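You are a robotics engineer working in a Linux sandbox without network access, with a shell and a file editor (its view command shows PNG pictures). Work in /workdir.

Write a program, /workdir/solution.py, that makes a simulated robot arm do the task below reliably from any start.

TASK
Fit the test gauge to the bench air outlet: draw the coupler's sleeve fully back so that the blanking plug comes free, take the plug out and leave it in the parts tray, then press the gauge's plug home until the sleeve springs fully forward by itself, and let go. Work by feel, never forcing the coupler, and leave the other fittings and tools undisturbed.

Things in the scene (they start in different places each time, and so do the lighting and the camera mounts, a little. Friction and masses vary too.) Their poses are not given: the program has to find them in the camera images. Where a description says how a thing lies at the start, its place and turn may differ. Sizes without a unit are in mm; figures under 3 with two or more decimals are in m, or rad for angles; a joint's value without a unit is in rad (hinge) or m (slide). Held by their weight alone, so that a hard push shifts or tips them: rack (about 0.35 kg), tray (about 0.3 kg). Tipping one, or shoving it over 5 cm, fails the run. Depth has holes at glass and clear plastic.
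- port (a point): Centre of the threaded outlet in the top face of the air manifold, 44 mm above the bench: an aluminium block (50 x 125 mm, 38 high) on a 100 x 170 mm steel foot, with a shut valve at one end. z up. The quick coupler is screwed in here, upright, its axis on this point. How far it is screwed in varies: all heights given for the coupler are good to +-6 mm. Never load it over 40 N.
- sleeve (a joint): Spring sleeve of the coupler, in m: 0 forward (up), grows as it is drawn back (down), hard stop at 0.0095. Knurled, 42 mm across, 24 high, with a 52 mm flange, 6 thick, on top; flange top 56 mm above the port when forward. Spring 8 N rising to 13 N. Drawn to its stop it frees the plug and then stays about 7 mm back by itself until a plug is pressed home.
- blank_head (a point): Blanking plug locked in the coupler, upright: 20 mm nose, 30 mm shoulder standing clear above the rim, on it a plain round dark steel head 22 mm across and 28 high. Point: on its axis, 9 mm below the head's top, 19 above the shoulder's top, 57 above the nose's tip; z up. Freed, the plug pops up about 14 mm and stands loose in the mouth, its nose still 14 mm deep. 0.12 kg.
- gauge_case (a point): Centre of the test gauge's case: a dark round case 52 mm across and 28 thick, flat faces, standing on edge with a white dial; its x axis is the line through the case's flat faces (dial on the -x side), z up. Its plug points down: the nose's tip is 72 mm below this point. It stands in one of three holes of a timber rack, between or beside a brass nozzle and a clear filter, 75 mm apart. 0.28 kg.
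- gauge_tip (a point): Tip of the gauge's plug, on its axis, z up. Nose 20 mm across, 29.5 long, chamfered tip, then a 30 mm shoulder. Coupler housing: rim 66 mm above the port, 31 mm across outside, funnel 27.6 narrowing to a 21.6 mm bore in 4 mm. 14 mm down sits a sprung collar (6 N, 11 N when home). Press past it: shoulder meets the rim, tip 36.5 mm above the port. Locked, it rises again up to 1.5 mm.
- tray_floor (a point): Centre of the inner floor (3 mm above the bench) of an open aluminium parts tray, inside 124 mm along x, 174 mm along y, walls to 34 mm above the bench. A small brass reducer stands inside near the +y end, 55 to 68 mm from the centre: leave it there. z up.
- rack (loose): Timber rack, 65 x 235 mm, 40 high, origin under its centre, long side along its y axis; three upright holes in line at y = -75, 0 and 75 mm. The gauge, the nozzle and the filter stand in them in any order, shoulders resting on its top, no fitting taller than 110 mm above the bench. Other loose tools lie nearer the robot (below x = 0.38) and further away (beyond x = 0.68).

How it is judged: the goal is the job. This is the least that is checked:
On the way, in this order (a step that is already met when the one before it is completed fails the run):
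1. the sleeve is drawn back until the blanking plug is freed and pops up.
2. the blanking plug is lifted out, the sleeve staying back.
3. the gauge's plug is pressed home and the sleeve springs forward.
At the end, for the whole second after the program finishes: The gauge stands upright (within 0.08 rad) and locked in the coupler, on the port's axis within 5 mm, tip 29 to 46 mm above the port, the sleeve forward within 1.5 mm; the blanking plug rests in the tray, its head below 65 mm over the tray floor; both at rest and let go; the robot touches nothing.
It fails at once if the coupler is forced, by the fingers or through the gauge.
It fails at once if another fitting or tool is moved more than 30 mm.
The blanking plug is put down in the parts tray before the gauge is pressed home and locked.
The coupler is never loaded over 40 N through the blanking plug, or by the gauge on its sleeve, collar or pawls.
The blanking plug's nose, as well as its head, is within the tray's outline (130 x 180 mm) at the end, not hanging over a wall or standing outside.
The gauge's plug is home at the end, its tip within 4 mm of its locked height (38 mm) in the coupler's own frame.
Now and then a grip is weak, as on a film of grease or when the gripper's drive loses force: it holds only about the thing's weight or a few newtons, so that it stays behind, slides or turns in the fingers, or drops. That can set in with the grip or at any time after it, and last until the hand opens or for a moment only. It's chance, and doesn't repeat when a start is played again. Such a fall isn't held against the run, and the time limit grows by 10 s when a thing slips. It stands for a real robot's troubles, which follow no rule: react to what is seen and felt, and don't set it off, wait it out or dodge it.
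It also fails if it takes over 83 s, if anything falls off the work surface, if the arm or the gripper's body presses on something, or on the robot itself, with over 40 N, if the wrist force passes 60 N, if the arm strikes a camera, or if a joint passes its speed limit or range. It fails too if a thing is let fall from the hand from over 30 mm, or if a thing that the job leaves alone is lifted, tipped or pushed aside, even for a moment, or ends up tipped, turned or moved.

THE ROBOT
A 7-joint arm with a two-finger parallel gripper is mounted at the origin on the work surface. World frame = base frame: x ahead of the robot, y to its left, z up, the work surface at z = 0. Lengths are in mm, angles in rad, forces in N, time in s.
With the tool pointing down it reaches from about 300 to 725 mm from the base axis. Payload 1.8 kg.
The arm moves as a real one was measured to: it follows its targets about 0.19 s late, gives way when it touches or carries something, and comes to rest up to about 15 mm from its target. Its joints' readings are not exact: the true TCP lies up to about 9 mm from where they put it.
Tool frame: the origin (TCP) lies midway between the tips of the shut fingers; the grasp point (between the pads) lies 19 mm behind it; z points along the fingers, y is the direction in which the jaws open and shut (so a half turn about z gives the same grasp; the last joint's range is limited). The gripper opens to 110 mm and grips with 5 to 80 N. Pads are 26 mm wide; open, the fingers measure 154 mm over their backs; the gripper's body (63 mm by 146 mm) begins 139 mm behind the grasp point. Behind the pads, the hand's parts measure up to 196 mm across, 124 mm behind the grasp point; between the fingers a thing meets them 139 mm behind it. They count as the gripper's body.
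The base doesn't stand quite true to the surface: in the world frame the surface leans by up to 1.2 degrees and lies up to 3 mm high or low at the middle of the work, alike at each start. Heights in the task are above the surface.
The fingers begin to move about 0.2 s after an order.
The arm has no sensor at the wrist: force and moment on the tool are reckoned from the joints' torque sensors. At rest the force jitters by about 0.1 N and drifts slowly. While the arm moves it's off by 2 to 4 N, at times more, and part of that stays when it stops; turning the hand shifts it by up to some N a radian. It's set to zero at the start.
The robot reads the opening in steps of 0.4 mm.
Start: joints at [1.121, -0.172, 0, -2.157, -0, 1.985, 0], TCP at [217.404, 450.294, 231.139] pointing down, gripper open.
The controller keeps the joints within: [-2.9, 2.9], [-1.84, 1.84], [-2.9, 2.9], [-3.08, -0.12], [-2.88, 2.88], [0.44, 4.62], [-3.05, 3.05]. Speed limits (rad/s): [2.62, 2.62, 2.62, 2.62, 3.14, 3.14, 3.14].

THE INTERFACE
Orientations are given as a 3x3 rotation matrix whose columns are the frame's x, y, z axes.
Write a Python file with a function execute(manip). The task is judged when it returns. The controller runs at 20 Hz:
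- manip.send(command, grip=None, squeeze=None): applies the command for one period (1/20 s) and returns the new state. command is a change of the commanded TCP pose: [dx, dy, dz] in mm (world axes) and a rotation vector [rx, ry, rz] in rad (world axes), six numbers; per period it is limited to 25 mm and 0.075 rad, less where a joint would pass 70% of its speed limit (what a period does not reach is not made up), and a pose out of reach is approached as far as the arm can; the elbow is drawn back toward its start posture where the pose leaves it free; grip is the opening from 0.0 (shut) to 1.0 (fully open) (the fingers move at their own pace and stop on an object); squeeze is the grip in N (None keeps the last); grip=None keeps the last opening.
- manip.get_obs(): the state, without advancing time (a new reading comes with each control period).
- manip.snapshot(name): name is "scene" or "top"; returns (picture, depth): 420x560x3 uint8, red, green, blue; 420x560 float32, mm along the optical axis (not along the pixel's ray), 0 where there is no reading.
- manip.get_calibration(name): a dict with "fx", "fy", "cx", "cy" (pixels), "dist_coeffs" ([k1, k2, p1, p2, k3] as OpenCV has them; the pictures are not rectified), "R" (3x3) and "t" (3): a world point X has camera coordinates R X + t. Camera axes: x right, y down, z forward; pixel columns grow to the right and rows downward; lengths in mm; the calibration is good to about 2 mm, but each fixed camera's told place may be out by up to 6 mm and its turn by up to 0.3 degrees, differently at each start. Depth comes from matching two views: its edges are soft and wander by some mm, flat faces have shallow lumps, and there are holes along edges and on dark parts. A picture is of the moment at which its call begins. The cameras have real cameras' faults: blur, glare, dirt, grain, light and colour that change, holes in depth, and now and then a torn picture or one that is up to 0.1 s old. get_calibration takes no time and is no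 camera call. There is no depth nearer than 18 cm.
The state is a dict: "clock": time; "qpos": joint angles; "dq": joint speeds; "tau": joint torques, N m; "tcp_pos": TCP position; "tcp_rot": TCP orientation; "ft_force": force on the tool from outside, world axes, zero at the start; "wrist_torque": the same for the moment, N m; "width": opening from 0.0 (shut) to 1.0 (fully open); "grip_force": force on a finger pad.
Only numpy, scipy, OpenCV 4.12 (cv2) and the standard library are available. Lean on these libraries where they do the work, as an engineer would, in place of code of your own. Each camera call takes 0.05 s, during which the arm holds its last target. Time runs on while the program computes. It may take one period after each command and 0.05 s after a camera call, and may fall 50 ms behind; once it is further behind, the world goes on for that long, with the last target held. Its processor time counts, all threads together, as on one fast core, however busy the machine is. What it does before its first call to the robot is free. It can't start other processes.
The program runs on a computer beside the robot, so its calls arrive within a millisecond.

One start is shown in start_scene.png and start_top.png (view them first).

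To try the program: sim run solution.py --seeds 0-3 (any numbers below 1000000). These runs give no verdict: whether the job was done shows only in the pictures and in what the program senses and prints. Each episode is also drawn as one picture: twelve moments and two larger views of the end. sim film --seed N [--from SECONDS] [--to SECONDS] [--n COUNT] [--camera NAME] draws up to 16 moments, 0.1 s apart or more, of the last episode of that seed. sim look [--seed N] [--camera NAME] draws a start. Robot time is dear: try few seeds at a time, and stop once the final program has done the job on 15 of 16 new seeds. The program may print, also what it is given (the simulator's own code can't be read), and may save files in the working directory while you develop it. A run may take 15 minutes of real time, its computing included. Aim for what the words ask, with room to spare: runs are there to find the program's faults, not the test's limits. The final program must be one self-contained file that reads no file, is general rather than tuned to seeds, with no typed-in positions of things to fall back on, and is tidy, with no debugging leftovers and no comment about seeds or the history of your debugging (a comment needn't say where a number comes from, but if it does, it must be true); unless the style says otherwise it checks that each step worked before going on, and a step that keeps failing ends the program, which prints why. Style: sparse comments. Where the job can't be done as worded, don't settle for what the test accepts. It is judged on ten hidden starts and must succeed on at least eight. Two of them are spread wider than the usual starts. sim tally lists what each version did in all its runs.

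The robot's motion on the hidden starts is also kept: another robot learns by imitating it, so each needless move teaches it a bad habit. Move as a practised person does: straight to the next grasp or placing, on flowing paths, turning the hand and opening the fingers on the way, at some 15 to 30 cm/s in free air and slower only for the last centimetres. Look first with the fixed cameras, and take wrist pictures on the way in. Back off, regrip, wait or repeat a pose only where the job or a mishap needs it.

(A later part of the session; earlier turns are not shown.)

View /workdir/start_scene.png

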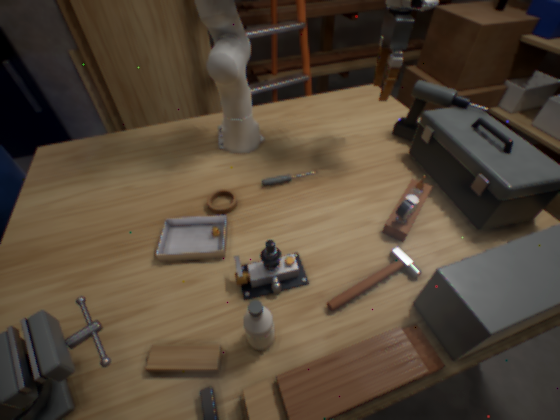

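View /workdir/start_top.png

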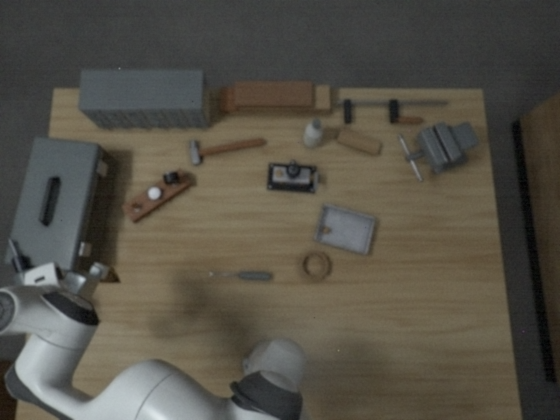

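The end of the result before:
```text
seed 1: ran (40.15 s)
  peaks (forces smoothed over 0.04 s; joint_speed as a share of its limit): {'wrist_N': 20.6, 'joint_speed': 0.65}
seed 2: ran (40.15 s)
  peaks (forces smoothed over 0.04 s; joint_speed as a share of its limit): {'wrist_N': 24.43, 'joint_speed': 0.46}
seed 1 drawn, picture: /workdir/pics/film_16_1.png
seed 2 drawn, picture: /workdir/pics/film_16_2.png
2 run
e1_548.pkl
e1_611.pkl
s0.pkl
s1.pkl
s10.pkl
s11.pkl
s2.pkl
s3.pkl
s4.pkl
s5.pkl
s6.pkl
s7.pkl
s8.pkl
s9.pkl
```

View /workdir/pics/film_16_2.png

```bash
cd /workdir; cat > a1.py <<'E'
import pickle,numpy as np,sys,cv2
from scipy.spatial.transform import Rotation as Ro
np.set_printoptions(precision=1,suppress=True,linewidth=200,floatmode='fixed',sign=' ')
S=pickle.load(open('data/e1_611.pkl','rb')); L=S['L']
for i,o in enumerate(L):
    if i%(3 if o['tag'] in('close','side','press','ramp0','ramp2') else 6)==0: print(o['tag'],'%.2f'%o['clock'],o['cp'],o['tcp_pos']-o['cp'],Ro.from_matrix(o['tcp_rot']@o['cR'].T).as_rotvec()*1000,o['ft_force'],o['wrist_torque']*100,'%.1f %.1f'%(o['width']*110,o['grip_force']))
rows=[]
for f in(548,611):
    S=pickle.load(open(f'data/e1_{f}.pkl','rb')); r=[];r2=[]
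    for k in'abcd':
        c=S['scene_cal']; X=c['R']@S[k][1]['tcp_pos']+c['t']; u,v=int(X[0]/X[2]*c['fx']+279.5),int(X[1]/X[2]*c['fx']+209.5)
        im=np.pad(S[k][0][0][0],((100,100),(100,100),(0,0)))[v+10:v+150,u+40:u+160,::-1]; r.append(im)
        d=np.pad(S[k][0][0][1],100)[v+10:v+150,u+40:u+160]; r2.append(cv2.applyColorMap(np.clip((d-X[2]+200)*.6,0,255).astype(np.uint8),cv2.COLORMAP_TURBO))
    rows+=[np.hstack(r),np.hstack(r2)]
cv2.imwrite('pics/h.png',cv2.resize(np.vstack(rows),None,fx=3.3,fy=3.3,interpolation=cv2.INTER_CUBIC))
E
python3 a1.py
```

View /workdir/pics/h.png

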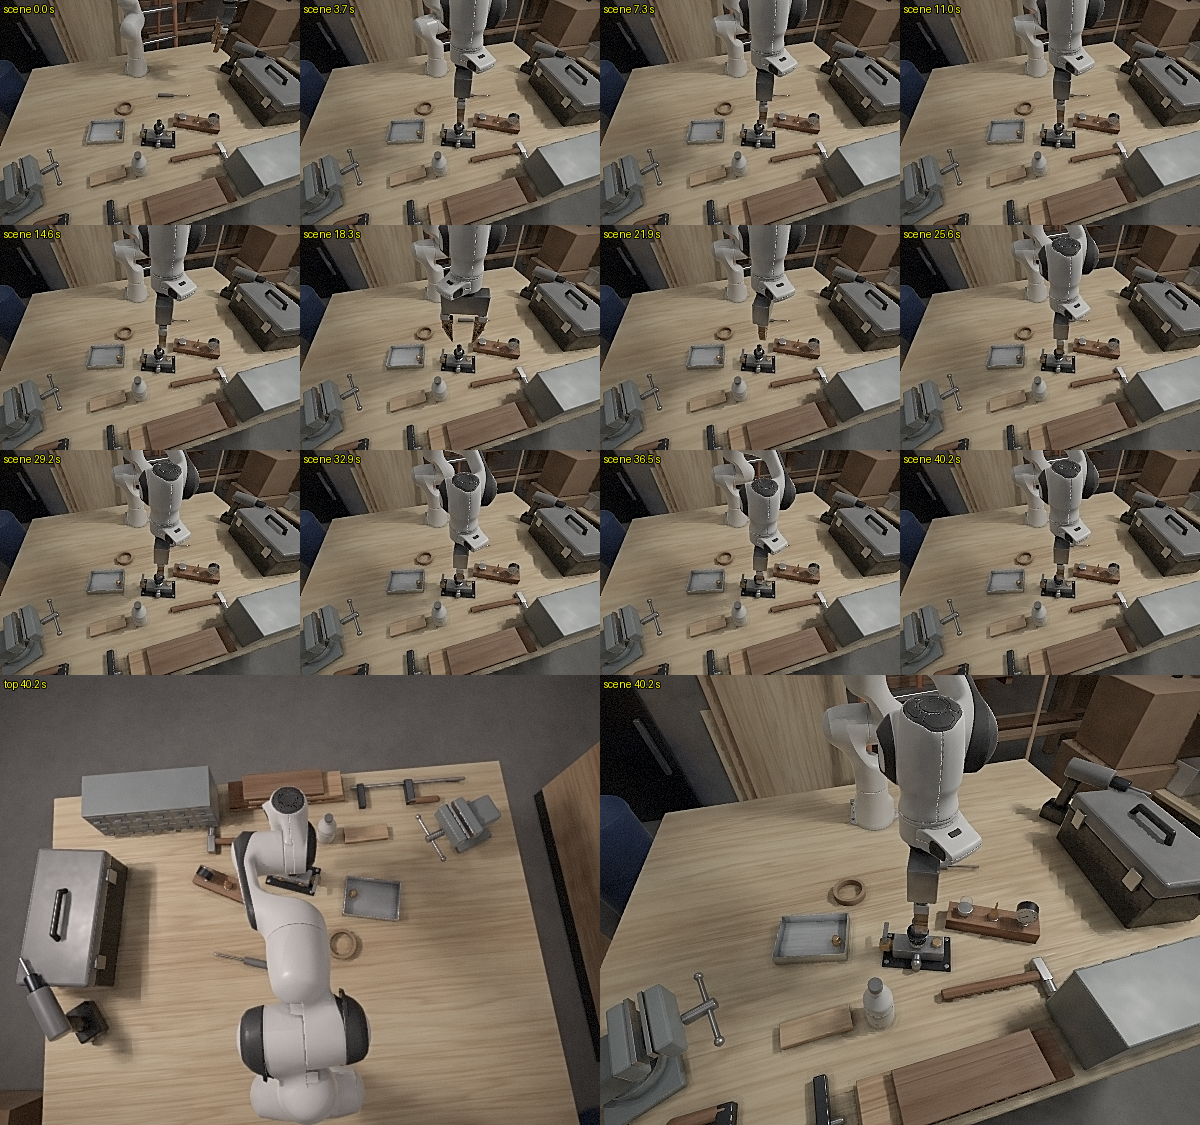

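```text
travel 0.80 [ 217.2  449.7  230.1] [-0.0  0.0 -0.0] [-0.0  0.0 -0.0] [ 0.0 -0.1 -0.0] [ 1.4  1.0 -0.5] 110.1 0.0
travel 1.10 [ 222.4  443.6  229.7] [-5.2  6.1  0.3] [-0.2  0.1 -0.6] [-0.2 -0.2  0.2] [ 1.1 -0.7 -2.1] 80.3 0.0
travel 1.40 [ 245.3  416.5  228.0] [-19.1  24.8  -1.4] [ -5.8   5.7 -11.0] [ 0.0  1.1 -0.1] [ 7.4  7.6  5.7] 76.9 0.0
travel 1.70 [ 290.3  363.2  224.5] [-29.9  42.0  -1.7] [-12.1  13.4 -17.1] [-2.5  0.4 -0.6] [13.7 -4.2 -9.8] 76.9 0.0
travel 2.00 [ 353.7  288.3  219.7] [-38.6  50.9   1.2] [-14.8  16.9 -21.4] [-0.7  1.2 -0.0] [ 5.5 -3.2  2.6] 76.9 0.0
travel 2.30 [ 426.4  202.3  214.1] [-44.9  53.0   3.0] [ -8.3  19.2 -24.0] [-1.0 -0.5  0.8] [  2.0 -18.6 -10.6] 76.9 0.0
travel 2.60 [ 497.2  118.6  208.7] [-52.5  48.0   3.5] [ 11.2  13.2 -22.4] [-0.1 -1.7  1.2] [ -4.2 -11.3  -9.8] 76.9 0.0
travel 2.90 [ 555.2   50.0  204.3] [-47.1  35.2   3.7] [  1.2   4.3 -17.1] [-0.1  0.6 -1.2] [-8.2  4.7  6.4] 76.9 0.0
travel 3.20 [ 592.9    5.4  201.4] [-31.3  22.2   1.2] [ -1.0  -3.9 -15.1] [-0.3 -1.1  0.0] [-4.2 -6.6 -7.2] 76.9 0.0
travel 3.50 [609.0 -13.6 200.2] [-11.8   4.7  -2.5] [ -9.1 -14.4 -14.1] [ 0.3 -3.3  0.7] [ -0.2  -8.7 -18.9] 76.9 0.0
travel 3.80 [611.0 -16.0 200.0] [-2.1 -2.5 -3.7] [-12.3 -12.3 -11.4] [-0.7 -0.7  1.5] [ -6.7 -14.0  -5.9] 76.9 0.0
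travel 4.10 [611.0 -16.0 200.0] [-0.5  0.2 -3.4] [ -5.3 -11.8  -8.3] [ 1.1 -1.7  1.2] [ 0.6 -2.5 -7.4] 76.9 0.0
travel 4.40 [611.0 -16.0 200.0] [-0.0  1.8 -3.9] [  1.5 -11.5  -7.3] [ 2.4 -1.2  2.3] [-7.5 -4.1  0.3] 76.9 0.0
travel 4.70 [611.0 -16.0 200.0] [ 0.4  3.3 -4.3] [  7.8 -11.2  -6.2] [ 2.0 -1.2  2.7] [-9.8 -7.7 -0.0] 76.9 0.0
ramp0 5.15 [612.6 -16.0 200.0] [-0.8  4.1 -4.5] [ 12.4 -11.3  -5.9] [ 2.5 -1.1  1.7] [-8.5  0.7  3.6] 76.9 0.0
ramp0 5.30 [615.0 -16.0 200.0] [-2.7  4.8 -4.0] [ 13.7 -12.1  -5.0] [ 1.4 -0.6  1.4] [-8.7 -3.1  0.4] 76.9 0.0
ramp0 5.45 [617.4 -16.0 200.0] [-3.9  5.4 -3.0] [ 15.6 -13.3  -4.2] [-0.1 -0.3  1.3] [-9.9 -5.5 -2.3] 76.9 0.0
ramp0 5.60 [619.8 -16.0 200.0] [-4.3  5.4 -2.4] [ 16.3 -13.9  -3.6] [-0.6 -0.4  0.9] [-8.2 -5.0 -5.6] 76.9 0.0
ramp0 5.75 [620.6 -16.0 200.0] [-2.8  5.3 -2.6] [ 16.2 -13.9  -2.8] [-0.6 -1.4  1.1] [ -5.7  -7.1 -10.5] 76.9 0.0
ramp0 5.90 [620.6 -16.0 200.0] [-1.1  5.1 -3.1] [ 15.9 -13.5  -1.6] [-1.2 -0.6  1.9] [-10.4 -16.6  -7.4] 76.9 0.0
ramp0 6.05 [619.0 -16.0 200.0] [ 1.0  5.0 -3.4] [ 15.8 -13.0  -0.2] [-1.1 -0.3  1.7] [-10.4 -16.0  -5.5] 76.9 0.0
ramp0 6.20 [616.6 -16.0 200.0] [ 3.3  4.8 -3.6] [ 15.4 -12.3   1.4] [-0.2 -0.3  1.6] [-11.7 -11.8  -2.8] 76.9 0.0
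ramp0 6.35 [614.2 -16.0 200.0] [ 5.5  4.5 -3.9] [ 14.8 -11.5   3.0] [ 0.5 -1.2  1.1] [-4.9 -3.5 -7.7] 76.9 0.0
ramp0 6.50 [611.8 -16.0 200.0] [ 7.6  4.2 -4.1] [ 14.1 -10.6   4.5] [-0.5 -1.3  0.5] [-3.8 -3.7 -9.8] 76.9 0.0
ramp0 6.65 [611.0 -16.0 200.0] [ 8.2  4.0 -4.3] [13.6 -9.8  5.9] [-0.5 -0.8  0.8] [-6.3 -6.5 -6.0] 76.9 0.0
ramp0 6.80 [611.0 -16.0 200.0] [ 8.1  3.9 -4.5] [13.5 -9.4  7.0] [ 0.4 -1.0  0.2] [-2.5  0.1 -5.2] 76.9 0.0
ramp0 6.95 [609.4 -16.0 200.0] [ 9.7  3.9 -4.7] [13.6 -9.1  7.4] [ 0.2 -0.7  0.5] [-5.9 -2.8 -3.6] 76.9 0.0
ramp0 7.10 [607.0 -16.0 200.0] [11.7  3.8 -5.1] [13.4 -8.2  7.4] [-0.3 -1.2  0.7] [-1.9 -5.6 -9.7] 76.9 0.0
ramp0 7.25 [604.6 -16.0 200.0] [12.6  3.7 -5.9] [13.2 -5.8  7.4] [-1.5 -0.5  1.0] [ -9.0 -14.7  -8.6] 76.9 0.0
ramp0 7.40 [602.2 -16.0 200.0] [12.5  3.7 -6.1] [13.4 -3.7  7.4] [-0.2  1.0  0.4] [-11.0  -3.2   5.7] 76.9 0.0
ramp0 7.55 [601.4 -16.0 200.0] [10.5  3.8 -5.8] [13.8 -2.2  7.4] [-1.0 -0.8 -0.1] [-2.0 -2.8 -9.2] 76.9 0.0
ramp0 7.70 [601.4 -16.0 200.0] [ 8.4  3.9 -5.2] [14.2 -1.6  7.4] [-0.1 -1.1 -1.4] [ 3.6 10.1 -8.7] 76.9 0.0
ramp0 7.85 [603.0 -16.0 200.0] [ 6.1  4.0 -5.0] [14.5 -1.4  7.5] [-0.2 -0.6 -1.4] [ 0.8 10.0 -3.9] 76.9 0.0
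ramp0 8.00 [605.4 -16.0 200.0] [ 3.6  4.1 -5.0] [14.9 -1.3  7.6] [ 0.1 -1.2 -1.3] [ 2.5  9.2 -7.5] 76.9 0.0
ramp0 8.15 [607.8 -16.0 200.0] [ 1.2  4.3 -5.1] [15.4 -1.2  7.7] [ 0.2 -1.0 -0.7] [ 0.5  4.2 -7.4] 76.9 0.0
ramp0 8.30 [610.2 -16.0 200.0] [-1.2  4.5 -5.1] [15.9 -1.1  7.8] [-0.2 -0.7 -0.9] [ 0.4  6.3 -7.0] 76.9 0.0
ramp0 8.45 [611.0 -16.0 200.0] [-1.9  4.6 -5.1] [16.3 -1.3  7.9] [ 0.6 -1.0 -1.0] [ 0.2  9.9 -3.7] 76.9 0.0
ramp0 8.60 [611.0 -16.0 200.0] [-1.5  4.7 -4.6] [16.5 -2.2  7.9] [ 0.1 -1.6 -1.3] [  3.7   8.8 -10.7] 76.9 0.0
ramp1 8.90 [611.0 -12.0 200.0] [-1.3  1.6 -4.5] [16.6 -2.4  7.7] [ 1.2 -1.8 -1.1] [ 1.9 10.8 -8.2] 76.9 0.0
ramp1 9.20 [611.0  -7.2 200.0] [-1.3  2.0 -4.6] [16.7 -2.1  8.2] [-0.4 -2.5 -1.0] [  8.0   3.5 -18.9] 76.9 0.0
ramp1 9.50 [611.0  -6.4 200.0] [-1.3  5.2 -4.6] [16.5 -1.9  8.4] [-0.5 -2.4  0.1] [  5.4  -3.1 -19.7] 76.9 0.0
ramp1 9.80 [611.0 -10.4 200.0] [-1.3  7.7 -4.7] [16.1 -1.9  6.5] [-1.0 -1.4  0.3] [  0.2  -6.5 -13.4] 76.9 0.0
ramp1 10.10 [611.0 -15.2 200.0] [-1.3  7.4 -4.6] [15.2 -2.0 -0.8] [ 0.4 -0.9 -1.7] [ 3.8 12.4 -5.1] 76.9 0.0
ramp1 10.40 [611.0 -16.0 200.0] [-1.3  4.5 -4.6] [14.6 -2.2 -6.0] [ 0.2 -1.1 -1.4] [ 1.9 10.2 -6.5] 76.9 0.0
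ramp1 10.70 [611.0 -20.0 200.0] [-1.3  8.0 -4.6] [14.5 -2.2 -6.2] [ 1.4 -0.3 -1.1] [  2.3  11.0   0.6] 76.9 0.0
ramp1 11.00 [611.0 -24.8 200.0] [-1.3  7.8 -4.5] [ 13.4  -2.4 -13.3] [ 1.0 -2.5 -1.1] [  7.6  10.1 -14.0] 76.9 0.0
ramp1 11.30 [611.0 -25.6 200.0] [-1.3  4.7 -4.4] [ 13.2  -2.7 -16.0] [ 0.6 -0.6  0.8] [-9.1 -3.2 -1.1] 76.9 0.0
ramp1 11.60 [611.0 -21.6 200.0] [-1.3  2.1 -4.4] [ 13.7  -2.6 -13.5] [-0.1 -1.0 -0.3] [-2.1  2.0 -6.5] 76.9 0.0
ramp1 11.90 [611.0 -16.8 200.0] [-1.2  2.1 -4.4] [15.1 -2.6 -6.0] [ 1.3 -1.8  0.9] [-2.2 -0.7 -8.2] 76.9 0.0
ramp1 12.20 [611.0 -16.0 200.0] [-1.1  4.7 -4.4] [16.0 -2.5 -0.5] [ 1.3 -1.7 -0.5] [ 4.1  8.8 -7.3] 76.9 0.0
ramp2 12.35 [611.0 -16.0 201.6] [-1.1  4.8 -6.0] [15.9 -2.5 -0.2] [ 1.7 -2.0 -0.5] [ 2.5  9.8 -5.9] 76.9 0.0
ramp2 12.50 [611.0 -16.0 204.0] [-0.6  4.7 -7.8] [15.6 -3.7 -0.1] [ 1.6 -2.2 -1.3] [ 6.6 15.2 -8.5] 76.9 0.0
ramp2 12.65 [611.0 -16.0 206.4] [ 1.0  4.7 -8.6] [15.4 -7.3  0.1] [-0.3 -2.3 -0.6] [  5.4   4.9 -16.5] 76.9 0.0
ramp2 12.80 [611.0 -16.0 208.8] [ 2.2  4.7 -9.0] [15.3 -9.6  0.4] [-0.4 -1.7 -0.9] [  3.5   3.8 -13.7] 76.9 0.0
ramp2 12.95 [611.0 -16.0 209.6] [ 2.7  4.8 -7.7] [15.3 -9.8  0.7] [-0.1 -2.0 -0.3] [  2.9   3.7 -13.0] 76.9 0.0
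ramp2 13.10 [611.0 -16.0 209.6] [ 3.1  4.8 -6.3] [ 15.3 -10.1   0.7] [ 0.2 -1.6 -0.7] [  4.2   6.6 -11.0] 76.9 0.0
ramp2 13.25 [611.0 -16.0 208.0] [ 3.1  4.8 -4.5] [ 15.3 -10.1   0.8] [-0.5 -1.7 -0.5] [  3.0   4.6 -13.2] 76.9 0.0
ramp2 13.40 [611.0 -16.0 205.6] [ 3.1  4.7 -2.1] [ 15.3 -10.1   0.8] [-0.4 -1.9 -0.4] [  2.8   4.2 -14.5] 76.9 0.0
ramp2 13.55 [611.0 -16.0 203.2] [ 3.1  4.7  0.3] [ 15.3 -10.1   0.9] [-0.5 -1.9 -0.6] [  3.5   4.0 -14.4] 76.9 0.0
ramp2 13.70 [611.0 -16.0 200.8] [ 3.0  4.7  2.4] [15.3 -9.5  0.9] [ 0.1 -1.9 -0.7] [  4.6   7.3 -11.4] 76.9 0.0
ramp2 13.85 [611.0 -16.0 200.0] [ 2.1  4.7  1.5] [15.4 -6.6  0.9] [ 1.4 -2.3 -0.7] [  4.2  11.4 -10.2] 76.9 0.0
ramp2 14.00 [611.0 -16.0 200.0] [ 1.4  4.7 -0.1] [15.4 -3.5  1.0] [ 0.7 -1.2 -1.6] [ 4.1 13.9 -5.6] 76.9 0.0
ramp2 14.15 [611.0 -16.0 198.4] [ 1.3  4.7  1.1] [15.4 -2.9  1.0] [ 0.9 -1.0 -1.2] [ 1.7 12.3 -3.2] 76.9 0.0
ramp2 14.30 [611.0 -16.0 196.0] [ 0.9  4.7  3.0] [15.5 -1.9  1.0] [ 0.8 -0.2 -0.7] [-3.0  7.0  0.4] 76.9 0.0
ramp2 14.45 [611.0 -16.0 193.6] [-0.3  4.7  3.6] [ 15.6   1.6   1.0] [ 0.7 -0.6 -0.5] [-1.7  5.1 -3.4] 76.9 0.0
ramp2 14.60 [611.0 -16.0 191.2] [-1.7  4.7  3.5] [ 15.7   6.2   0.9] [ 1.2  0.7  0.7] [-11.2  -2.3   9.6] 76.9 0.0
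ramp2 14.75 [611.0 -16.0 190.4] [-3.0  4.7  1.9] [ 15.8  10.6   0.9] [ 1.7 -0.3 -1.1] [-1.0  9.8  3.1] 76.9 0.0
ramp2 14.90 [611.0 -16.0 190.4] [-3.7  4.7  0.5] [ 15.8  13.2   0.9] [ 0.5 -0.6 -0.5] [-1.8  1.6 -2.7] 76.9 0.0
ramp2 15.05 [611.0 -16.0 192.0] [-3.7  4.8 -1.2] [ 15.8  13.4   1.0] [ 0.6 -0.2 -0.4] [-3.3  0.6  0.2] 76.9 0.0
ramp2 15.20 [611.0 -16.0 194.4] [-3.7  4.8 -3.6] [ 15.9  13.5   1.0] [ 0.1 -0.4 -0.2] [-3.5 -1.9 -2.3] 76.9 0.0
ramp2 15.35 [611.0 -16.0 196.8] [-3.7  4.8 -6.0] [ 15.9  13.4   1.0] [ 0.2 -0.3 -0.4] [-4.5 -0.8 -0.7] 76.9 0.0
ramp2 15.50 [611.0 -16.0 199.2] [-3.6  4.8 -8.2] [ 15.9  13.1   1.1] [ 0.0  0.2  0.3] [-7.6 -3.9  0.8] 76.9 0.0
ramp2 15.65 [611.0 -16.0 200.0] [-2.4  4.8 -7.8] [ 15.8  10.3   1.2] [-0.7  0.3 -0.3] [-5.5 -5.0 -2.2] 76.9 0.0
ramp2 15.80 [611.0 -16.0 200.0] [-1.2  4.8 -6.5] [ 15.8   7.7   1.2] [-0.9 -0.0 -0.7] [-1.8 -1.9 -4.4] 76.9 0.0
turn 16.10 [611.0 -16.0 200.0] [-1.1  4.7 -6.3] [ 15.9   7.1  26.2] [-1.1  0.7 -0.3] [-8.2 -4.5  1.3] 76.9 0.0
turn 16.40 [611.0 -16.0 200.0] [-1.1  4.5 -6.3] [  16.3    6.2  135.6] [ 0.6 -0.9 -1.6] [ 5.2 10.8 -3.6] 76.9 0.0
turn 16.70 [611.0 -16.0 200.0] [-1.1  4.5 -6.3] [  16.6    5.3  247.6] [ 0.1 -1.9 -0.4] [ 6.1  1.1 -9.6] 76.9 0.0
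turn 17.00 [611.0 -16.0 200.0] [-1.1  3.0 -6.3] [  15.1    5.2  288.7] [-0.2 -1.1 -3.0] [21.2  5.1 -3.9] 76.9 0.0
turn 17.30 [611.0 -16.0 200.0] [-1.1  2.4 -6.2] [  11.0    6.0  236.1] [-0.6 -1.3 -0.7] [12.1 -7.6 -4.9] 76.9 0.0
turn 17.60 [611.0 -16.0 200.0] [-1.1  2.2 -6.2] [   8.3    6.7  119.9] [-0.8 -2.0  0.4] [ 7.7 -9.1 -2.1] 76.9 0.0
turn 17.90 [611.0 -16.0 200.0] [-1.1  2.1 -6.2] [  7.8   7.1  26.7] [-2.4 -0.8 -0.3] [  7.9 -17.7 -13.2] 76.9 0.0
turn 18.20 [611.0 -16.0 200.0] [-1.1  2.2 -6.2] [  7.7   7.1  11.0] [-1.5 -0.8  0.6] [  1.4 -11.3  -7.3] 76.9 0.0
turn 18.50 [611.0 -16.0 200.0] [-1.1  2.1 -6.2] [ 7.7  7.1  9.5] [-1.6 -0.3  0.8] [ -1.7 -10.9  -9.8] 76.9 0.0
shut 18.95 [611.0 -16.0 200.0] [-1.1  2.1 -6.2] [ 7.7  7.1  9.0] [-1.5 -0.2  0.7] [ -1.7 -11.2  -9.6] 76.9 0.0
shut 19.25 [611.0 -16.0 200.0] [-1.1  2.2 -6.2] [ 7.7  7.1  8.7] [-1.6 -0.2  0.7] [ -2.4 -11.2  -9.3] 1.5 0.0
shut 19.55 [611.0 -16.0 200.0] [-1.1  2.9 -6.2] [ 7.9  7.1  8.9] [-1.6 -0.5  0.0] [  3.9 -13.5  -9.4] 0.4 0.0
shut 19.85 [611.0 -16.0 200.0] [-1.1  3.3 -6.2] [ 8.7  7.2  8.8] [-1.8 -0.7  0.1] [  1.9 -14.4 -10.1] 0.4 0.0
turn2 20.30 [611.0 -16.0 200.0] [-1.1  3.4 -6.2] [ 9.6  7.2  2.7] [-2.1 -0.7 -0.4] [  6.8 -17.7 -11.7] 0.4 0.0
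turn2 20.60 [611.0 -16.0 200.0] [-1.1  3.9 -6.3] [  6.9   7.7 -96.5] [-1.4 -1.1 -0.7] [ 12.2 -15.0  -6.3] 0.4 0.0
turn2 20.90 [611.0 -16.0 200.0] [-1.1  4.4 -6.3] [   6.4    8.3 -220.9] [-1.9 -1.9  0.3] [  7.3 -13.1 -11.3] 0.4 0.0
turn2 21.20 [611.0 -16.0 200.0] [-1.1  4.3 -6.4] [   8.0    8.9 -291.5] [-2.8 -2.5  0.4] [  7.9 -15.1 -22.3] 0.4 0.0
turn2 21.50 [611.0 -16.0 200.0] [-1.1  4.6 -6.3] [  10.6    9.0 -269.2] [-0.3 -1.2 -0.1] [ 3.6 -5.4 -7.5] 0.4 0.0
turn2 21.80 [611.0 -16.0 200.0] [-1.1  4.8 -6.3] [  12.9    8.5 -167.1] [ 0.8 -1.4 -0.7] [ 2.6  6.0 -2.8] 0.4 0.0
turn2 22.10 [611.0 -16.0 200.0] [-1.1  5.0 -6.2] [ 14.0   7.7 -53.3] [ 1.0 -1.7 -0.6] [ 3.8  5.3 -7.4] 0.4 0.0
turn2 22.40 [611.0 -16.0 200.0] [-1.1  5.0 -6.2] [ 14.2   7.5 -18.6] [ 0.8 -1.0  0.1] [-1.5 -2.4 -4.0] 0.4 0.0
open 22.85 [611.0 -16.0 200.0] [-1.1  5.0 -6.2] [ 14.2   7.4 -15.3] [ 0.3 -1.7 -0.2] [  1.1  -0.3 -10.5] 0.4 0.0
open 23.15 [611.0 -16.0 200.0] [-1.1  5.0 -6.2] [ 14.2   7.4 -15.1] [ 0.1 -1.8  0.2] [  0.4  -3.8 -10.6] 45.9 0.0
open 23.45 [611.0 -16.0 200.0] [-1.1  5.0 -6.2] [ 14.2   7.4 -14.8] [ 0.0 -1.7  0.1] [ -0.8  -3.1 -11.1] 76.9 0.0
open 23.75 [611.0 -16.0 200.0] [-1.1  5.0 -6.2] [ 14.2   7.4 -14.6] [ 0.1 -1.7  0.4] [  0.4  -4.2 -11.3] 76.9 0.0
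desc 24.05 [611.1 -16.5 192.9] [-1.2  5.5  0.9] [ 14.2   7.4 -14.4] [ 0.1 -1.6  0.5] [ -1.1  -5.8 -11.6] 76.9 0.0
desc 24.35 [611.6 -19.0 159.2] [-3.9  6.6 25.9] [ 14.0  12.1 -14.6] [ 0.2 -2.4  1.7] [  2.0  -5.6 -12.7] 76.9 0.0
desc 24.65 [612.0 -20.8 133.1] [-4.7  5.7 13.7] [ 14.4  17.3 -15.2] [ 0.3 -2.2  0.6] [ -2.4 -10.5 -12.6] 76.9 0.0
desc 24.95 [612.1 -21.0 131.2] [-4.8  4.6 -2.5] [ 14.7  20.9 -15.1] [ 1.1 -2.1  1.0] [ -2.3 -10.9 -12.7] 76.9 0.0
desc 25.25 [612.1 -21.0 131.2] [-4.1  4.4 -2.3] [ 14.6  19.1 -15.0] [ 0.8 -1.5 -0.1] [-0.2 -2.4 -7.6] 76.9 0.0
close 25.40 [612.1 -21.0 131.2] [-4.1  4.3 -2.3] [ 14.6  19.0 -15.0] [ 0.6 -1.5 -0.1] [ 1.4 -1.0 -8.9] 76.9 0.0
close 25.55 [612.1 -21.0 131.2] [-4.1  4.1 -2.3] [ 14.4  19.0 -15.0] [ 0.2 -1.6  0.1] [-1.3 -5.1 -9.9] 67.9 0.0
close 25.70 [612.1 -21.0 131.2] [-4.2  4.2 -2.4] [ 14.2  19.1 -14.8] [-2.6 -0.7  2.9] [ 41.6  91.6 -13.1] 19.4 10.0
close 25.85 [612.1 -21.0 131.2] [-4.2  4.7 -2.4] [ 14.1  19.1 -13.8] [-2.1 -1.2  2.4] [ 5.7 92.9 -8.1] 19.4 10.0
close 26.00 [612.1 -21.0 131.2] [-4.2  4.6 -2.4] [ 14.0  19.2 -13.9] [-1.6 -1.1  2.6] [ 9.4 89.5 -7.7] 19.4 10.0
close 26.15 [612.1 -21.0 131.2] [-4.2  4.6 -2.4] [ 13.8  19.2 -13.9] [-1.5 -1.2  2.6] [11.3 92.1 -8.3] 19.4 10.0
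close 26.30 [612.1 -21.0 131.2] [-4.2  4.6 -2.4] [ 13.7  19.2 -13.9] [-1.7 -1.3  2.8] [ 13.1  93.6 -10.7] 19.4 10.0
close 26.45 [612.1 -21.0 131.2] [-4.2  4.6 -2.4] [ 13.5  19.2 -13.8] [-1.8 -1.4  2.7] [15.4 94.2 -8.9] 19.4 10.0
close 26.60 [612.1 -21.0 131.2] [-4.2  4.6 -2.4] [ 13.4  19.2 -13.8] [-1.8 -1.5  2.7] [ 16.2  94.6 -12.0] 19.4 10.0
close 26.75 [612.1 -21.0 131.2] [-4.2  4.6 -2.4] [ 13.2  19.2 -13.7] [-1.9 -1.7  2.9] [ 17.1  93.6 -12.3] 19.4 10.0
side 26.90 [613.2 -21.5 131.2] [-5.3  5.1 -2.4] [ 13.1  19.2 -13.7] [-2.0 -1.7  3.0] [ 17.6  93.4 -13.5] 19.4 10.0
side 27.05 [614.8 -22.2 131.2] [-6.9  5.7 -2.4] [ 13.0  19.2 -13.8] [-2.0 -1.5  2.8] [ 29.5  94.2 -14.7] 19.4 10.0
side 27.20 [616.5 -22.9 131.2] [-8.6  6.3 -2.4] [ 12.9  19.2 -14.0] [-2.2 -1.2  2.8] [ 37.9  98.2 -14.7] 19.4 10.0
side 27.35 [617.6 -23.4 131.2] [-9.7  6.7 -2.4] [ 12.9  19.2 -13.9] [-2.4 -0.8  2.5] [ 48.2 100.8 -15.6] 19.4 10.0
side 27.50 [617.6 -23.4 131.2] [-9.7  6.7 -2.4] [ 12.9  19.2 -13.8] [-2.4 -1.0  2.7] [ 50.0  99.8 -16.3] 19.4 10.0
side 27.65 [617.0 -23.1 131.2] [-9.1  6.4 -2.4] [ 12.8  19.2 -13.7] [-2.5 -0.9  2.8] [ 50.3 100.3 -16.9] 19.4 10.0
side 27.80 [615.4 -22.4 131.2] [-7.5  5.8 -2.4] [ 12.7  19.2 -13.6] [-2.3 -1.0  2.8] [ 41.4  97.5 -14.3] 19.4 10.0
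side 27.95 [613.7 -21.7 131.2] [-5.8  5.1 -2.4] [ 12.6  19.2 -13.4] [-2.5 -1.3  2.9] [ 34.0  95.3 -16.6] 19.4 10.0
side 28.10 [612.1 -21.0 131.2] [-4.2  4.5 -2.4] [ 12.5  19.2 -13.2] [-2.2 -1.5  2.7] [ 25.5  97.3 -13.7] 19.4 10.0
side 28.25 [612.1 -21.0 131.2] [-4.2  4.6 -2.4] [ 12.4  19.2 -13.1] [-2.1 -1.7  2.8] [ 19.3  94.0 -13.3] 19.4 10.0
side 28.40 [612.1 -21.0 131.2] [-4.2  4.6 -2.4] [ 12.2  19.2 -13.1] [-2.1 -1.5  2.7] [ 19.8  94.7 -13.7] 19.4 10.0
side 28.55 [610.4 -20.3 131.2] [-2.5  3.9 -2.4] [ 12.2  19.2 -13.0] [-2.0 -1.8  3.0] [ 18.1  94.9 -12.5] 19.4 10.0
side 28.70 [608.8 -19.5 131.2] [-0.9  3.3 -2.4] [ 12.1  19.2 -12.8] [-1.5 -2.5  3.1] [  7.6  89.0 -13.7] 19.4 10.0
side 28.85 [607.1 -18.8 131.2] [ 0.4  2.6 -2.4] [ 12.0  19.4 -12.6] [-0.1 -2.3  3.0] [ -5.5  48.2 -10.6] 19.4 10.0
side 29.00 [606.6 -18.6 131.2] [ 0.5  2.5 -2.3] [ 11.8  19.8 -12.4] [ 0.7 -2.2  1.8] [-15.3  10.9  -7.2] 19.4 10.0
side 29.15 [606.6 -18.6 131.2] [ 0.4  2.5 -2.3] [ 11.7  19.8 -12.4] [ 1.0 -2.4  1.8] [-11.9   6.2  -9.8] 19.4 10.0
side 29.30 [607.7 -19.1 131.2] [-0.7  3.0 -2.3] [ 11.6  19.8 -12.4] [ 0.8 -2.6  1.7] [-11.7   7.4 -10.4] 19.4 10.0
side 29.45 [609.3 -19.8 131.2] [-2.3  3.6 -2.3] [ 11.6  19.8 -12.5] [ 0.7 -2.1  2.0] [ -2.5   5.0 -10.9] 19.4 10.0
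side 29.60 [611.0 -20.5 131.2] [-4.0  4.2 -2.3] [ 11.5  19.8 -12.6] [ 0.3 -1.9  2.1] [  5.8   5.8 -10.8] 19.4 10.0
side 29.75 [612.1 -21.0 131.2] [-5.1  4.6 -2.3] [ 11.5  19.8 -12.7] [ 0.3 -1.7  2.0] [ 16.2   7.0 -12.5] 19.4 10.0
side 29.90 [612.1 -21.0 131.2] [-5.1  4.6 -2.3] [ 11.5  19.8 -12.8] [ 0.3 -1.6  1.9] [ 18.5   6.3 -14.4] 19.4 10.0
o44 30.05 [612.1 -21.0 131.2] [-5.1  4.6 -2.3] [ 11.5  19.8 -12.8] [ 0.3 -1.7  2.2] [ 18.6   6.1 -14.1] 19.4 10.0
o44 30.35 [612.1 -21.0 131.2] [-4.9  4.0 -2.3] [ 11.2  19.1 -13.5] [ 0.6 -1.6  1.3] [-4.3 -9.8 -9.0] 42.2 0.0
o44 30.65 [612.1 -21.0 131.2] [-4.8  3.3 -2.3] [ 11.0  18.8 -14.0] [ 0.0 -1.7  0.6] [ -0.8  -8.8 -12.3] 44.0 0.0
press 30.80 [612.1 -21.0 130.5] [-4.8  3.3 -1.6] [ 11.0  18.8 -14.0] [ 0.2 -1.7  0.6] [ -0.7  -6.6 -11.8] 44.0 0.0
press 30.95 [612.1 -21.0 128.4] [-4.7  3.3  0.6] [ 11.0  18.6 -14.0] [ 0.2 -1.9  0.3] [  1.2  -6.5 -13.3] 44.0 0.0
press 31.10 [612.1 -21.0 126.3] [-4.4  3.3  2.7] [ 10.9  17.8 -14.0] [ 0.3 -1.9  0.7] [ -0.6  -8.6 -13.1] 44.0 0.0
press 31.25 [612.1 -21.0 124.2] [-4.4  3.3  4.0] [ 10.9  17.0 -14.0] [-0.0 -1.8 -0.0] [  2.0  -5.5 -12.4] 44.0 0.0
press 31.40 [612.1 -21.0 122.1] [-4.7  3.3  4.3] [ 10.9  16.9 -14.0] [ 0.9 -0.4  0.0] [-3.7 -1.8 -0.3] 44.0 0.0
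press 31.55 [612.1 -21.0 120.0] [-4.8  3.3  4.0] [ 11.0  17.1 -14.1] [ 0.9 -0.3 -1.3] [ 0.6  7.7  1.8] 44.0 0.0
press 31.70 [612.1 -21.0 117.9] [-4.8  3.3  3.8] [ 11.0  17.2 -14.1] [ 0.4 -0.2  0.7] [-5.0 -7.2 -0.5] 44.0 0.0
press 31.85 [612.1 -21.0 115.8] [-4.7  3.3  3.8] [ 11.0  17.2 -14.1] [ 0.6  0.7 -0.3] [-7.0 -1.7  5.8] 44.0 0.0
press 32.00 [612.1 -21.0 113.7] [-4.7  3.3  3.9] [ 11.0  17.2 -14.2] [-0.9 -0.1 -0.4] [-2.2 -4.8 -4.2] 44.0 0.0
press 32.15 [612.1 -21.0 111.6] [-4.7  3.3  3.9] [ 11.0  17.2 -14.2] [ 0.2 -0.2 -0.7] [-1.5  0.0 -0.4] 44.0 0.0
press 32.30 [612.1 -21.0 109.5] [-4.7  3.3  3.9] [ 11.1  17.2 -14.1] [ 0.4  0.1 -0.6] [-3.3  1.1  0.7] 44.0 0.0
press 32.45 [612.1 -21.0 107.4] [-4.7  3.3  3.9] [ 11.1  17.2 -14.2] [-1.6 -1.0  0.2] [ -1.0 -11.0 -13.0] 44.0 0.0
press 32.60 [612.1 -21.0 105.3] [-4.7  3.3  3.9] [ 11.1  17.2 -14.2] [-1.7 -2.0  0.2] [  2.7 -12.5 -19.1] 44.0 0.0
press 32.75 [612.1 -21.0 103.2] [-4.7  3.4  3.9] [ 11.1  17.2 -14.2] [-1.0 -1.0  1.0] [ -5.2 -16.1 -10.8] 44.0 0.0
press 32.90 [612.1 -21.0 101.1] [-4.7  3.4  4.0] [ 11.2  17.2 -14.2] [-0.3 -0.4  0.5] [ -6.2 -10.4  -2.8] 44.0 0.0
press 33.05 [612.1 -21.0  99.0] [-4.7  3.4  4.0] [ 11.2  17.2 -14.2] [-0.6 -0.7  2.4] [ -9.8 -18.1  -7.1] 44.0 0.3
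press 33.20 [612.1 -21.0  96.9] [-4.5  3.4  5.6] [ 11.2  16.7 -14.2] [-1.9 -0.9  3.7] [ -6.0  10.8 -11.8] 44.0 1.3
press 33.35 [612.1 -21.0  94.8] [-4.5  3.4  7.6] [ 11.2  16.4 -14.2] [-2.0 -1.1  4.6] [ -6.8  14.9 -11.3] 44.0 1.6
press 33.50 [612.1 -21.0  92.7] [-4.4  3.4  9.5] [ 11.1  16.0 -14.2] [-2.7 -0.8  5.4] [ -4.4  35.8 -11.2] 44.0 2.3
press 33.65 [612.1 -21.0  90.6] [-4.4  3.3 11.4] [ 11.1  15.7 -14.2] [-3.0 -1.0  7.1] [ -4.4  47.3 -13.2] 44.0 3.0
press 33.80 [612.1 -21.0  88.5] [-3.4  3.1 13.1] [ 10.9  12.6 -14.4] [-0.8 -0.1  6.4] [18.1 31.1 -3.5] 44.0 2.8
press 33.95 [612.1 -21.0  86.4] [-3.4  3.2 14.6] [ 10.8  12.2 -14.0] [-1.7 -1.5  7.7] [ 5.4 56.9 -9.1] 44.0 3.9
press 34.10 [612.1 -21.0  84.3] [-3.4  3.2 16.3] [ 10.8  11.7 -14.0] [-1.0 -0.9  7.5] [ 5.3 61.8 -2.3] 44.0 4.0
press 34.25 [612.1 -21.0  82.2] [-3.5  3.2 17.5] [ 10.8  10.5 -14.0] [-1.1 -1.6  7.6] [12.5 63.0 -8.2] 44.0 4.2
press 34.40 [612.1 -21.0  80.1] [-3.5  3.2 18.6] [ 10.7   9.6 -14.0] [-0.4 -0.9  7.8] [11.1 72.0 -1.2] 44.0 4.5
press 34.55 [612.1 -21.0  78.0] [-3.5  3.2 19.5] [ 10.7   9.2 -14.0] [-0.8 -1.3  8.4] [14.8 76.1 -6.3] 44.0 4.7
press 34.70 [612.1 -21.0  75.9] [-3.5  3.2 20.4] [ 10.7   8.9 -14.0] [-1.7 -0.7  8.3] [13.0 82.5 -2.6] 44.0 5.0
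press 34.85 [612.1 -21.0  73.8] [-3.5  3.2 21.4] [ 10.8   8.7 -14.0] [-2.2 -1.4  9.2] [ 13.7  77.5 -11.0] 44.0 5.0
press 35.00 [612.1 -21.0  71.7] [-3.5  3.2 22.2] [ 10.8   8.5 -14.1] [-2.8 -1.8 10.4] [ 15.0  83.7 -12.4] 44.0 5.4
press 35.15 [612.1 -21.0  69.6] [-3.4  3.2 23.1] [ 10.8   8.2 -14.1] [-2.7 -1.8  9.7] [ 16.5  87.1 -12.2] 44.0 5.3
press 35.30 [612.1 -21.0  67.5] [-3.4  3.2 23.8] [ 10.8   8.1 -14.1] [-1.5 -0.9 12.3] [ 15.7 110.4  -1.3] 44.0 6.6
press 35.45 [612.1 -21.0  65.4] [-3.4  3.2 25.9] [ 10.8   8.0 -14.0] [-1.9 -1.6 13.1] [ 18.9 124.6  -4.2] 44.0 6.9
press 35.60 [612.1 -21.0  63.3] [-3.4  3.2 27.8] [ 10.8   7.8 -14.0] [-1.9 -1.7 14.1] [ 22.2 140.5  -5.6] 44.0 7.4
press 35.75 [612.1 -21.0  61.2] [-3.4  3.2 29.8] [ 10.8   7.6 -14.0] [-2.0 -1.2 15.3] [ 21.1 153.8  -0.9] 44.0 8.0
press 35.90 [612.1 -21.0  59.1] [-3.4  3.2 31.8] [ 10.8   7.4 -13.9] [-2.1 -1.4 16.7] [ 24.4 170.8  -0.5] 44.0 8.6
press 36.05 [612.1 -21.0  57.0] [-3.4  3.2 33.8] [ 10.8   7.2 -13.9] [-2.4 -1.2 17.8] [  24.6  184.0    1.4] 44.0 9.3
press 36.20 [612.1 -21.0  54.9] [-3.4  3.2 35.8] [ 10.8   7.0 -13.8] [-3.0 -1.1 19.0] [  27.4  196.3    0.6] 44.0 9.9
press 36.35 [612.1 -21.0  52.8] [-3.3  3.2 37.8] [ 10.8   6.8 -13.8] [-3.6 -1.0 20.5] [  28.0  208.9    1.2] 44.0 10.5
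press 36.50 [612.1 -21.0  50.7] [-3.3  3.2 39.8] [ 10.8   6.6 -13.8] [-4.1 -1.0 21.8] [  30.6  221.1    0.2] 44.0 11.1
press 36.65 [612.1 -21.0  49.3] [-3.3  3.3 41.1] [ 10.8   6.4 -13.7] [-4.6 -1.5 23.0] [ 33.3 236.4  -3.0] 44.0 11.8
press 36.80 [612.1 -21.0  49.3] [-3.3  3.3 41.1] [ 10.7   6.3 -13.7] [-4.5 -1.3 23.5] [ 33.3 239.5  -0.9] 44.0 11.9
press 36.95 [612.1 -21.0  49.3] [-3.3  3.3 41.1] [ 10.7   6.3 -13.6] [-4.6 -1.3 23.6] [ 32.0 241.0  -1.3] 44.0 11.9
press 37.10 [612.1 -21.0  49.3] [-3.3  3.3 41.1] [ 10.7   6.3 -13.6] [-4.6 -1.4 23.6] [ 32.5 239.8  -2.3] 44.0 11.9
up 37.25 [612.1 -21.0  50.1] [-3.3  3.3 40.3] [ 10.8   6.3 -13.7] [-4.5 -1.3 23.5] [ 31.8 240.0  -0.7] 44.0 11.9
up 37.55 [612.1 -21.0  64.0] [-3.2  3.3 26.6] [ 10.7   6.0 -13.6] [-4.8 -1.2 21.4] [ 30.1 232.0  -1.1] 44.0 10.8
up 37.85 [612.1 -21.0  94.3] [-2.9  3.2 -2.4] [ 10.6   4.2 -13.3] [-3.0 -2.0 11.4] [ 18.1 188.9  -3.3] 44.0 5.9
up 38.15 [612.1 -21.0 124.6] [  1.4   3.1 -25.1] [ 10.3  -4.5 -13.2] [-1.5 -1.0 -2.1] [ 19.4  34.2 -13.6] 44.0 0.6
up 38.45 [612.1 -21.0 138.6] [  3.4   3.3 -15.8] [  9.9  -6.4 -12.2] [-0.1 -1.0  0.2] [ 0.8  1.5 -6.7] 44.0 0.1
up 38.75 [612.1 -21.0 139.3] [ 3.9  3.1 -6.1] [  9.5 -10.1 -12.3] [ 0.3  0.5 -0.6] [-2.4  6.7  4.8] 44.0 0.1
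```

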